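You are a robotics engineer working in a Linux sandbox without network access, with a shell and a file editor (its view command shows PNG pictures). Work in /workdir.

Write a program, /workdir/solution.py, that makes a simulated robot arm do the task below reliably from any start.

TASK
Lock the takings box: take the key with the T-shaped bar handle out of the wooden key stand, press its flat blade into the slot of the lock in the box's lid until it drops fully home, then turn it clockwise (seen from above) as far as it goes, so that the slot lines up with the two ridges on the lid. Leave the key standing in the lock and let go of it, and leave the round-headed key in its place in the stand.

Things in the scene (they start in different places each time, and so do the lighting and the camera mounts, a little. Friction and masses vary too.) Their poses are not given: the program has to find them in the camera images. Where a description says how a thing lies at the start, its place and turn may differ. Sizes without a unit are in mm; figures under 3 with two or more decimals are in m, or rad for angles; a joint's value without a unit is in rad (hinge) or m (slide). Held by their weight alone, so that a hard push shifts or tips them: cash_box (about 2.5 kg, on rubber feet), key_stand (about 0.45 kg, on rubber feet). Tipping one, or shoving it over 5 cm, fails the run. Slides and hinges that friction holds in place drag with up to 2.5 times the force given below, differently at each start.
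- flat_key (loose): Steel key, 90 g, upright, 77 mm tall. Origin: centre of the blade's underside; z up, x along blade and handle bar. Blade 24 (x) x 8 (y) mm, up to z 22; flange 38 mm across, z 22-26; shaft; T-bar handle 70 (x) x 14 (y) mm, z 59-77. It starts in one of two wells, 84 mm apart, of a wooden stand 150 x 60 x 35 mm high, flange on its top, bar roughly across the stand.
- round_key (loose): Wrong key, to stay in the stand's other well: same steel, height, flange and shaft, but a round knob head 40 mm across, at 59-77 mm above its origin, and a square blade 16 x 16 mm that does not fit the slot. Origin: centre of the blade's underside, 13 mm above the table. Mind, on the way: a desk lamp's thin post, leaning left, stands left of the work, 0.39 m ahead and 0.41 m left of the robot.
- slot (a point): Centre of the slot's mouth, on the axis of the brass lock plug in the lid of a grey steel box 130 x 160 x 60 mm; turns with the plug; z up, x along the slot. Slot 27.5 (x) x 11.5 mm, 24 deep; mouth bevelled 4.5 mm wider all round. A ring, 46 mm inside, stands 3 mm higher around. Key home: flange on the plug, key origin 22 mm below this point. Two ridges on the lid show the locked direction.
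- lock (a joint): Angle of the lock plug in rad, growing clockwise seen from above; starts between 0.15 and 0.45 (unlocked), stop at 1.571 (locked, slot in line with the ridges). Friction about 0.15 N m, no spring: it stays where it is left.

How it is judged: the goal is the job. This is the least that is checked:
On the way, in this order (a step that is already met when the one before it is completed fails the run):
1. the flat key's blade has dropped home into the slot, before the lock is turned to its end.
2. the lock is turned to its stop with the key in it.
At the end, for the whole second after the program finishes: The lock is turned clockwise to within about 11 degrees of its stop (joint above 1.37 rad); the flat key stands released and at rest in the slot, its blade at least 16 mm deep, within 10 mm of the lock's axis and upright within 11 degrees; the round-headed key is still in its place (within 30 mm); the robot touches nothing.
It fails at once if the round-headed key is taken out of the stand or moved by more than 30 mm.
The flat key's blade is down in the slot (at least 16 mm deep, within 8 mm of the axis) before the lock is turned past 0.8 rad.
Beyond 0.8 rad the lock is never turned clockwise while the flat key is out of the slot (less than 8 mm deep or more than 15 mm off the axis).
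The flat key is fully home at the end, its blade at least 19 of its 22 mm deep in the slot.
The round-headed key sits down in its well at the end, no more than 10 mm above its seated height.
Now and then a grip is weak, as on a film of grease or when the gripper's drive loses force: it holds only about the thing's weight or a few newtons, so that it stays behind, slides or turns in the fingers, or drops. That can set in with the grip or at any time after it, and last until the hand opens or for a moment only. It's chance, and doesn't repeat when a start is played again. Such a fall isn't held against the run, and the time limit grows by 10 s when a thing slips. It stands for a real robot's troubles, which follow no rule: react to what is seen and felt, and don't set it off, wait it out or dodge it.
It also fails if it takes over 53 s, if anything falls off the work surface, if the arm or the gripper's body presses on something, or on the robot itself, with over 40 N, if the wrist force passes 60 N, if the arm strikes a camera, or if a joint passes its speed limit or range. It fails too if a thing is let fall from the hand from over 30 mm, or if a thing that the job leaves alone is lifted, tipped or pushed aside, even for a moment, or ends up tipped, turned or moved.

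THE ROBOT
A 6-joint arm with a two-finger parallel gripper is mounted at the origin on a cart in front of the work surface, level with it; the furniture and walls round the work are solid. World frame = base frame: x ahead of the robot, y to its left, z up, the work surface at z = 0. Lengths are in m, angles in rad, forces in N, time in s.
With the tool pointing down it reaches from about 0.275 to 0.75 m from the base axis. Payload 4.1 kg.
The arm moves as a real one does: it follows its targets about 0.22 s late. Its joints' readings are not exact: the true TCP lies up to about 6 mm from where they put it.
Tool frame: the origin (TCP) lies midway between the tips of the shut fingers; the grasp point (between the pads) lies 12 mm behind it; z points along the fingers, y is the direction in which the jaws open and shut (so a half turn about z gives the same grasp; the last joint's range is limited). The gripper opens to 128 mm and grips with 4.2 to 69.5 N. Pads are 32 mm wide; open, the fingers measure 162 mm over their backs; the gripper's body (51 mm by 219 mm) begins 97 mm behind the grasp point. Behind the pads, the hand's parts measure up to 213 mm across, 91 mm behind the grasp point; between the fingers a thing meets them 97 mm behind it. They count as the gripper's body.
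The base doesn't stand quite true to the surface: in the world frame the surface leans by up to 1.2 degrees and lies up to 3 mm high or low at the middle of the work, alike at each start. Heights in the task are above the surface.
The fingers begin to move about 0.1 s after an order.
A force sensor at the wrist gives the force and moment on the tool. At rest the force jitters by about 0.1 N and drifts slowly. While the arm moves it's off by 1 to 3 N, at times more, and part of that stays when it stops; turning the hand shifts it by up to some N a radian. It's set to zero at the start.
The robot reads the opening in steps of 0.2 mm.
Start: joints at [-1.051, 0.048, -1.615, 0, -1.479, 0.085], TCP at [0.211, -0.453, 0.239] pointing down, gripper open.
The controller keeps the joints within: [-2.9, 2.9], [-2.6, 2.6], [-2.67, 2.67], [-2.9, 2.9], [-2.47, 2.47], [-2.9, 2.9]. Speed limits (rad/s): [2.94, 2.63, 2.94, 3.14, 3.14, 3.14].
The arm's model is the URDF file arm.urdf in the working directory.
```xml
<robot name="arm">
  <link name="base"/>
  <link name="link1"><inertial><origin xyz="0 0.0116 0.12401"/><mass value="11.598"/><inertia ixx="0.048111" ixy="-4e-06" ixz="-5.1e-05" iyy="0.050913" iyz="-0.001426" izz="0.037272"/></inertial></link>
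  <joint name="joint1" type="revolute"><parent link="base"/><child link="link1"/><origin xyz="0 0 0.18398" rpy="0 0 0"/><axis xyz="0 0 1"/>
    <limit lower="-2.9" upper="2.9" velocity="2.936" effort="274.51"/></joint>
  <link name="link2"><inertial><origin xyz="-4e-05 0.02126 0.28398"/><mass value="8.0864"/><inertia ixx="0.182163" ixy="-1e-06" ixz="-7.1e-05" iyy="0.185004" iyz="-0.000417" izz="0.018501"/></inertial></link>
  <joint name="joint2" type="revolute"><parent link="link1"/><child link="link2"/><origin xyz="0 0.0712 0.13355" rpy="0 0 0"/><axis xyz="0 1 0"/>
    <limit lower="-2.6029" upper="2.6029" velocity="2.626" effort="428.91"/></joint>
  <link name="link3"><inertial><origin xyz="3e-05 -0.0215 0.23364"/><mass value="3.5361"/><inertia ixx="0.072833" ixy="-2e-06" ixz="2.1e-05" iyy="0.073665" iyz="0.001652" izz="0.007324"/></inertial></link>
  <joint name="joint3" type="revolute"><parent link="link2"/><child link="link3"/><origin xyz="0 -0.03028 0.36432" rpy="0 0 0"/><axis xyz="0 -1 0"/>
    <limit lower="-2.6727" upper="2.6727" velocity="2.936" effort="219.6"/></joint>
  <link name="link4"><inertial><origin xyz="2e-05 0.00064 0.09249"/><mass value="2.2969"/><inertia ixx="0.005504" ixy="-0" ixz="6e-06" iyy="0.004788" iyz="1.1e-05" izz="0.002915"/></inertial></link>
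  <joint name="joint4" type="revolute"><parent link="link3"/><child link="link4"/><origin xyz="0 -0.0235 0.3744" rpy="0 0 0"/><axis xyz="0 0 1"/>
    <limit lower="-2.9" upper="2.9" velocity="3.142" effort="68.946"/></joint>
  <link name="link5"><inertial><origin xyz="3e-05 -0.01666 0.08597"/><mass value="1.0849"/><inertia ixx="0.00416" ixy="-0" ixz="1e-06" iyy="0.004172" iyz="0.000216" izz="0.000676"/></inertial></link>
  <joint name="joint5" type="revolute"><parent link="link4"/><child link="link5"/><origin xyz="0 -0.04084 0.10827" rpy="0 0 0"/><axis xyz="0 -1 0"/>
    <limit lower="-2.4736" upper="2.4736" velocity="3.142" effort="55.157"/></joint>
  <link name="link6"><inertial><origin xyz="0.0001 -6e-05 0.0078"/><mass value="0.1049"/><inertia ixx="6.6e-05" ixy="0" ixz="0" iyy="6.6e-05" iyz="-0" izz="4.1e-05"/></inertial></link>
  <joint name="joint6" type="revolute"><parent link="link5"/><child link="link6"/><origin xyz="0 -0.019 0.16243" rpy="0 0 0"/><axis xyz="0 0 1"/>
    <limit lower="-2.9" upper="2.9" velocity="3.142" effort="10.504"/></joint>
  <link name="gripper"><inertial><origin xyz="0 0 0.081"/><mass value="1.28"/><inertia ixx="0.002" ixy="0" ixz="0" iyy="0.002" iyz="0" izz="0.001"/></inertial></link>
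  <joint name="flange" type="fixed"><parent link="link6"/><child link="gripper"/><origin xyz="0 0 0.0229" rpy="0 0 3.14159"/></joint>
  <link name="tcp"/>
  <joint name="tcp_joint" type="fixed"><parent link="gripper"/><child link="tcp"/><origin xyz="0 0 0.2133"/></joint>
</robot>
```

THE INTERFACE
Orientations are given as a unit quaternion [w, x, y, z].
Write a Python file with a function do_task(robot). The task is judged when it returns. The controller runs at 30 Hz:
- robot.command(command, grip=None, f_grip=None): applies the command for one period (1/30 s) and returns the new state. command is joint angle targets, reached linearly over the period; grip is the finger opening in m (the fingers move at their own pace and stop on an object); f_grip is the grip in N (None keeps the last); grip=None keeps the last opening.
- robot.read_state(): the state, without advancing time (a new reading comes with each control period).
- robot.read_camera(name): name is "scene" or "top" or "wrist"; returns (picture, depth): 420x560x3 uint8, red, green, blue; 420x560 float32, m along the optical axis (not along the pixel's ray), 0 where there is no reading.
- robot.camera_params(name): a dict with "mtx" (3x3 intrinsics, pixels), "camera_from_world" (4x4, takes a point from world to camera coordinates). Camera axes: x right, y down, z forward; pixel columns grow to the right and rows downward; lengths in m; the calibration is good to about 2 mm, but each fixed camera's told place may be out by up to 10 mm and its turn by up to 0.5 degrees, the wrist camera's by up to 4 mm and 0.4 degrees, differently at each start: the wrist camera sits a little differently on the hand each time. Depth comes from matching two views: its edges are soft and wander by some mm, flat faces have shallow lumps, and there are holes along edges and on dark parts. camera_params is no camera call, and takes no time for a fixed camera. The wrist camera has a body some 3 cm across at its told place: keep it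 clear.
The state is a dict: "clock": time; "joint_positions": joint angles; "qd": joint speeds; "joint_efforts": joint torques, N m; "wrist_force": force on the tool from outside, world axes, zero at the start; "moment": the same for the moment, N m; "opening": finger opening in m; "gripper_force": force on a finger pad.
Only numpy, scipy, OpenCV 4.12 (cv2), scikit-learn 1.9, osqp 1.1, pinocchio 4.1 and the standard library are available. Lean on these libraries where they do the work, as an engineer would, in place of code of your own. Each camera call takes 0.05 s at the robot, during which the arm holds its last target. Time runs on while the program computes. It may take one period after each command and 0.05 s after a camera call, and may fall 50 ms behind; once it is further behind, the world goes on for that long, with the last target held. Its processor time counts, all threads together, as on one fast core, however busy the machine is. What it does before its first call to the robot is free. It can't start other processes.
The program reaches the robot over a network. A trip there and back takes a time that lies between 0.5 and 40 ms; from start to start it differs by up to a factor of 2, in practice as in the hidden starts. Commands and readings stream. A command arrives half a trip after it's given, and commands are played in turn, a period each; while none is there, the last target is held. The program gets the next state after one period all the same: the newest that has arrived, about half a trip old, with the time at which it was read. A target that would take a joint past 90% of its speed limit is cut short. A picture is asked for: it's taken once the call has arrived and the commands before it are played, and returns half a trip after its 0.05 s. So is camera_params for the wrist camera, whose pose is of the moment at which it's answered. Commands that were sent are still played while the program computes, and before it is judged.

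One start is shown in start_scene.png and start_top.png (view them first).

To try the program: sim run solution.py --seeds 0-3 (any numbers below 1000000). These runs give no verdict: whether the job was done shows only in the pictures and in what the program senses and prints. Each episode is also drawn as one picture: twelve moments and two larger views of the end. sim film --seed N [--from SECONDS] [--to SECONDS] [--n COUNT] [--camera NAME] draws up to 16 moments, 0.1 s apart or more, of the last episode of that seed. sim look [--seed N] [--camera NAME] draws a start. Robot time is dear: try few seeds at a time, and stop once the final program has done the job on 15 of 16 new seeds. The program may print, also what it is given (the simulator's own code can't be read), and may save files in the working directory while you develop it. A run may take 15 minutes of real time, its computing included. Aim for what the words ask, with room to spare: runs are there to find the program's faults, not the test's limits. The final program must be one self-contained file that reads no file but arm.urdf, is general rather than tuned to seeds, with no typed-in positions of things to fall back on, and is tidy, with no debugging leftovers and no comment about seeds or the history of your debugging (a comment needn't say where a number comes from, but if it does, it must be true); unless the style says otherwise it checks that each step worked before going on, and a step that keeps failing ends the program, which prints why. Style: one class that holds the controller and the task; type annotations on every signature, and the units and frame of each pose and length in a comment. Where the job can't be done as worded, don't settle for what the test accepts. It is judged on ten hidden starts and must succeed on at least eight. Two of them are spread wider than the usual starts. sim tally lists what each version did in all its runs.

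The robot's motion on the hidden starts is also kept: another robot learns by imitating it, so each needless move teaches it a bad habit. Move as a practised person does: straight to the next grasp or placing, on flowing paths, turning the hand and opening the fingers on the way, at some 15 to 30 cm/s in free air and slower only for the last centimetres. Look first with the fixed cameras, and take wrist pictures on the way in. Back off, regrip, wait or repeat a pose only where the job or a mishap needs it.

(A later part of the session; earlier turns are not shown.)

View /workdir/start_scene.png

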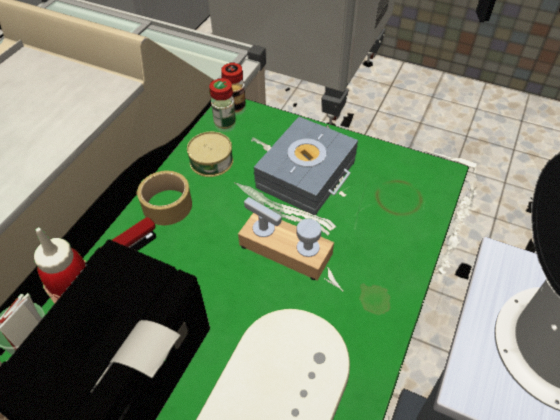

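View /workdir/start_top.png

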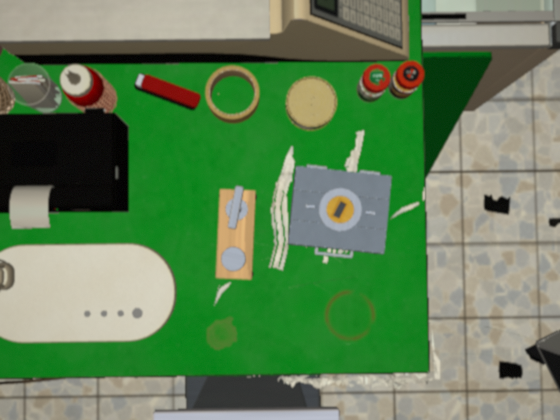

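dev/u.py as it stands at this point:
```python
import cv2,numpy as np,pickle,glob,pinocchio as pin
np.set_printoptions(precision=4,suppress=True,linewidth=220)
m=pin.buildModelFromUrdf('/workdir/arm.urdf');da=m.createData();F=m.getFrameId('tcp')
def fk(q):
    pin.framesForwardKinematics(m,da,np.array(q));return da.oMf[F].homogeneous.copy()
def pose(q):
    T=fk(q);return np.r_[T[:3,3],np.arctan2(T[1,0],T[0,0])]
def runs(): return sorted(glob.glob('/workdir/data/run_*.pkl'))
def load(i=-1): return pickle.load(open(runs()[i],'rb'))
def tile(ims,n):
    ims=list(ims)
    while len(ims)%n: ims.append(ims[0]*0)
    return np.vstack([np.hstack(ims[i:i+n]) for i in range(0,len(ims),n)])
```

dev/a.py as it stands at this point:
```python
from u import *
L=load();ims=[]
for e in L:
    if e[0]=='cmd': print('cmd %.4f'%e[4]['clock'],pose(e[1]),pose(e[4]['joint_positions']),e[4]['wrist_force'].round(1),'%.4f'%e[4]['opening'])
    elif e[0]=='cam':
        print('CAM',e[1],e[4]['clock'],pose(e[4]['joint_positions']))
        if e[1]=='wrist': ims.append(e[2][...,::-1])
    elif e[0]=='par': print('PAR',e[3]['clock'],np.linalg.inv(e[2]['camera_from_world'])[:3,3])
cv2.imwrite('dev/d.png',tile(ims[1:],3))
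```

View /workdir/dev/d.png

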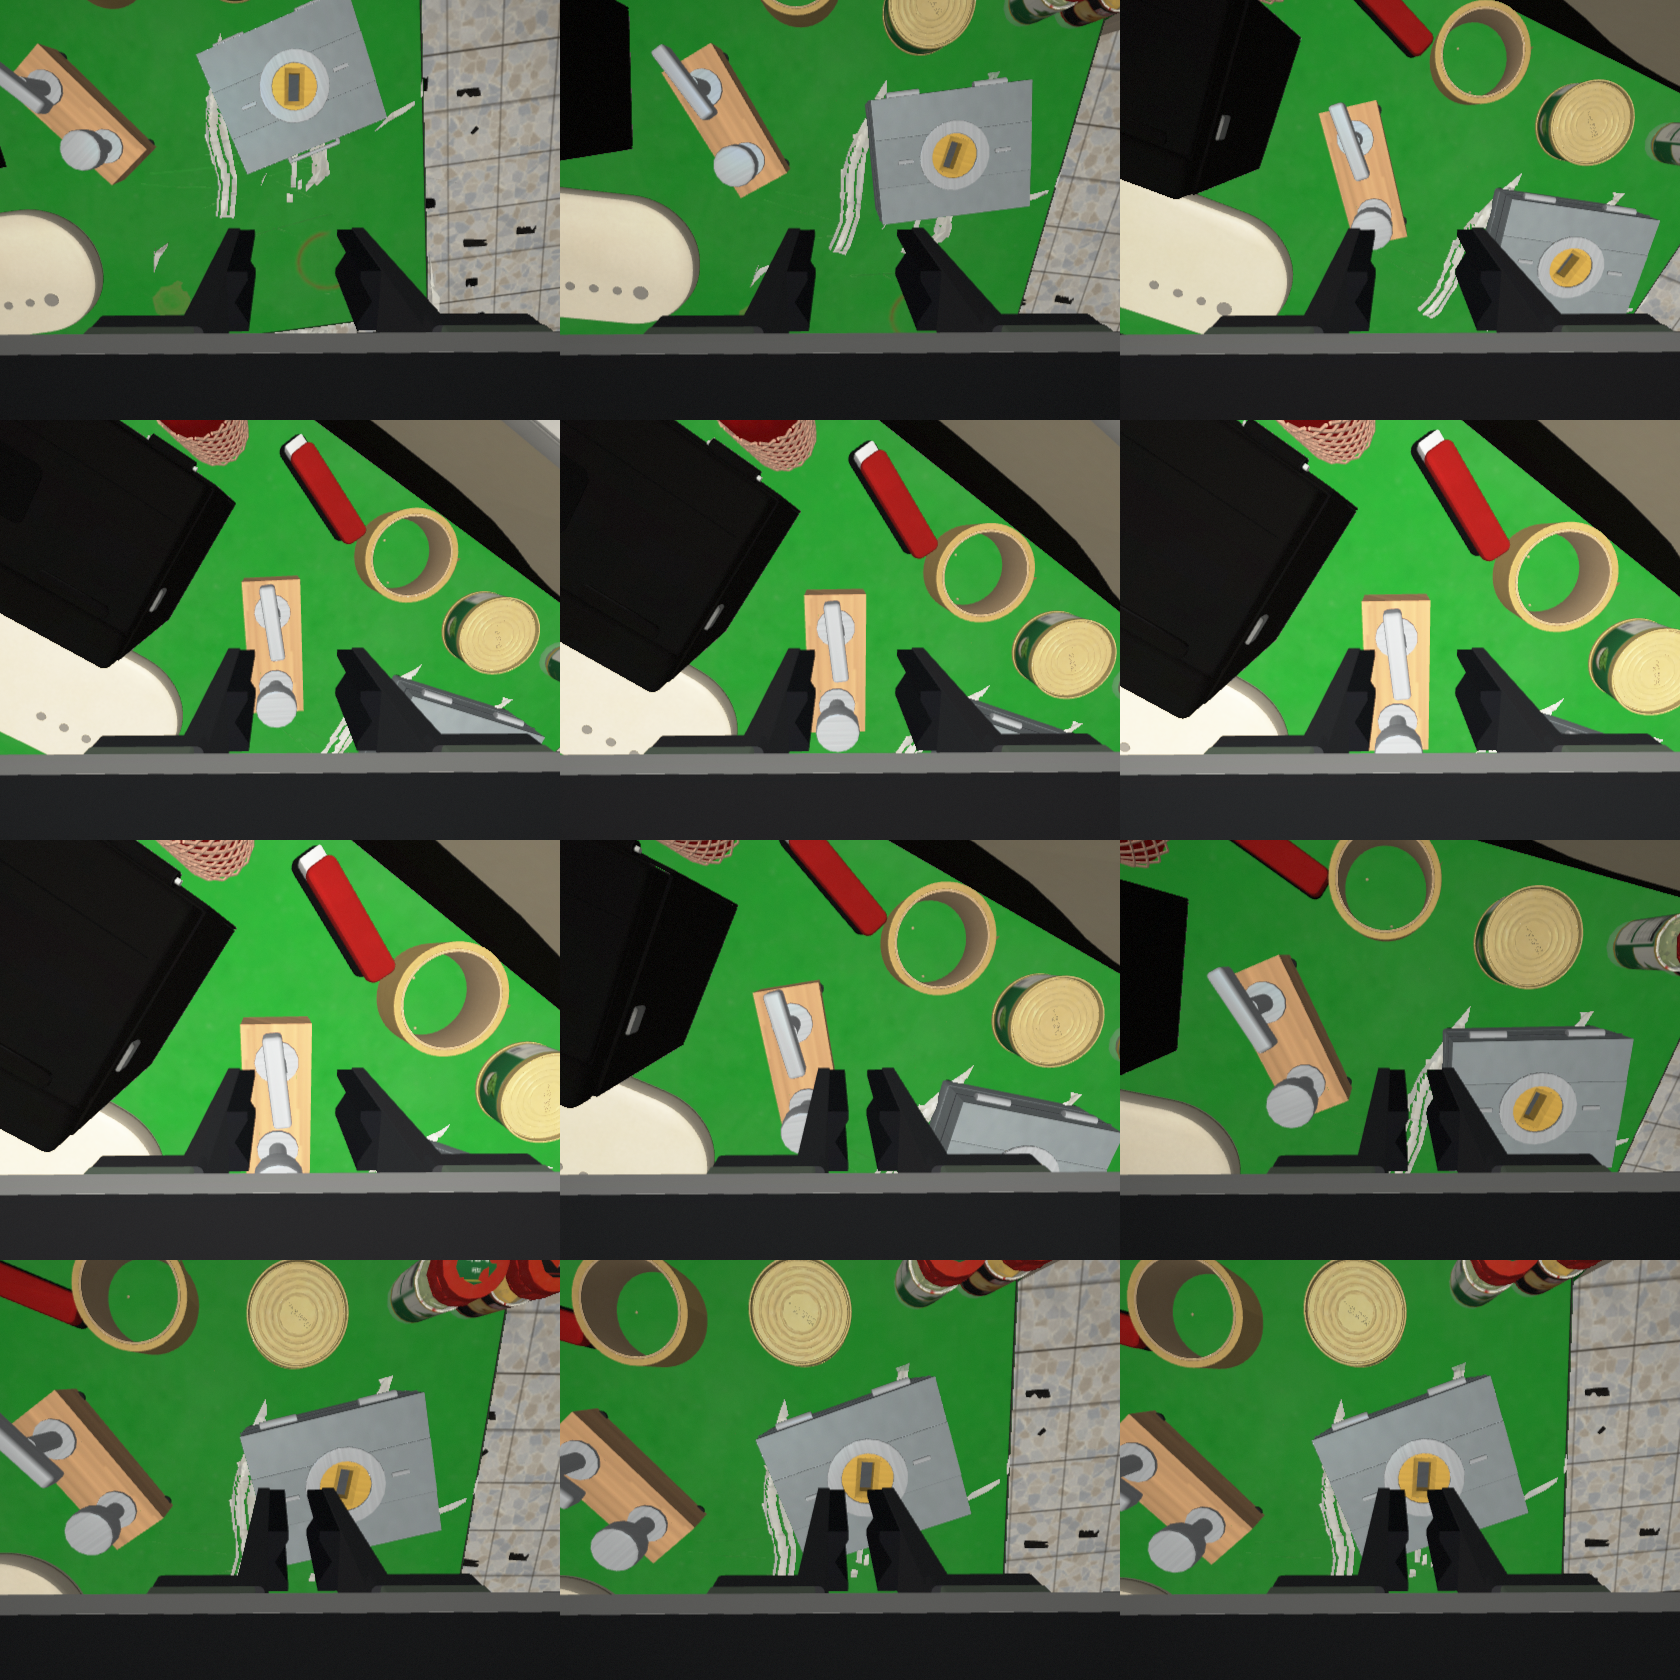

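```bash
cd /workdir; cat > dev/a.py <<'E'
from u import *
L=load();C=[e for e in L if e[0]=='cam' and e[1]=='wrist'][1:]
out=[]
for i,(u,v) in [(0,(294,86)),(2,(230,140)),(4,(277,220)),(6,(277,240)),(8,(420,268)),(11,(305,218))]:
    im,dp=C[i][2][v-55:v+55,u-55:u+55,::-1],C[i][3][v-55:v+55,u-55:u+55]
    d0=np.median(dp[50:60,50:60]); z=cv2.applyColorMap(np.clip((d0-dp+.06)/.08*255,0,255).astype('u1'),cv2.COLORMAP_TURBO);z[dp==0]=0
    out+=[cv2.resize(x,None,fx=4,fy=4,interpolation=cv2.INTER_NEAREST) for x in(im,z)]
cv2.imwrite('dev/d.png',tile(out,4))
for e in L[::6]:
    if e[0]=='cmd': print(e[4]['clock'],e[4]['moment'],e[4]['wrist_force'])
E
python dev/a.py
```

View /workdir/dev/d.png

```text
0.4 [-0.0174  0.0063  0.0075] [-0.1904 -0.1137  0.2336]
0.6 [-0.0736  0.0485  0.0011] [-1.2844 -0.6918 -0.2283]
0.8 [-0.0551  0.0636  0.0026] [-1.988  -0.1797 -0.8899]
1.0 [-0.0289  0.0871  0.0044] [-1.7045  0.1802 -1.1218]
1.2 [-0.0058  0.1144  0.0202] [-2.0415  1.3761 -0.6498]
1.4 [-0.0051  0.1646  0.0409] [-4.6465  1.7251 -0.7707]
1.6 [-0.0228  0.1965  0.0315] [-5.8405  0.5321  0.6797]
1.8 [-0.0574  0.2598  0.0409] [-8.2201 -0.6673 -0.449 ]
2.0 [-0.0837  0.2913  0.0619] [-7.9407 -2.6713  0.3168]
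2.2333 [-0.1033  0.3083  0.0708] [-9.0905 -2.6995  0.3334]
2.4333 [-0.1795  0.3617  0.071 ] [-9.2536 -4.3602 -1.409 ]
2.65 [-0.1927  0.3216  0.0917] [-9.5287 -5.5352 -0.0331]
2.85 [-0.283   0.3768  0.1146] [-10.1802  -8.136    1.0526]
3.0833 [-0.2147  0.3124  0.1251] [-9.2948 -5.6795  0.6313]
3.2833 [-0.2551  0.3687  0.1374] [-10.2911  -8.3321   0.1863]
3.5167 [-0.2841  0.3874  0.1177] [-10.5937  -8.0538  -0.5358]
3.95 [-0.3064  0.3845  0.1292] [-10.9784  -8.257   -0.3678]
4.1833 [-0.2996  0.3711  0.1218] [-10.587   -9.5527  -0.3659]
4.3833 [-0.3157  0.3831  0.131 ] [-11.3455  -8.5325  -0.5028]
4.8 [-0.3126  0.3861  0.1278] [-10.9462  -8.7796  -0.3121]
5.0 [-0.3015  0.3621  0.1198] [-10.5958  -8.8407  -0.2148]
5.2 [-0.295   0.3695  0.1151] [-10.9212  -9.6767  -1.0008]
5.4 [-0.237   0.361   0.1182] [-11.3314  -7.1435  -0.9425]
5.6 [-0.2127  0.3682  0.1151] [-10.8793  -6.9107   0.9353]
5.8333 [-0.3414  0.3706  0.1042] [-10.0828  -9.0181  -0.4222]
6.0333 [-0.1468  0.3412  0.0982] [-9.853  -5.3338  0.4601]
6.2417 [-0.2956  0.3717  0.0766] [-11.2206  -6.5087   0.4503]
6.4417 [-0.1334  0.3151  0.0692] [-9.979  -3.7535 -0.9293]
6.675 [-0.1927  0.3188  0.0639] [-8.7607 -4.2718  0.3439]
6.875 [-0.1212  0.3047  0.0739] [-8.4712 -3.2509  0.4817]
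7.1083 [-0.1095  0.3147  0.0709] [-8.8741 -2.6292 -0.0187]
7.3083 [-0.0975  0.3034  0.0628] [-8.48   -2.7264 -0.1655]
```

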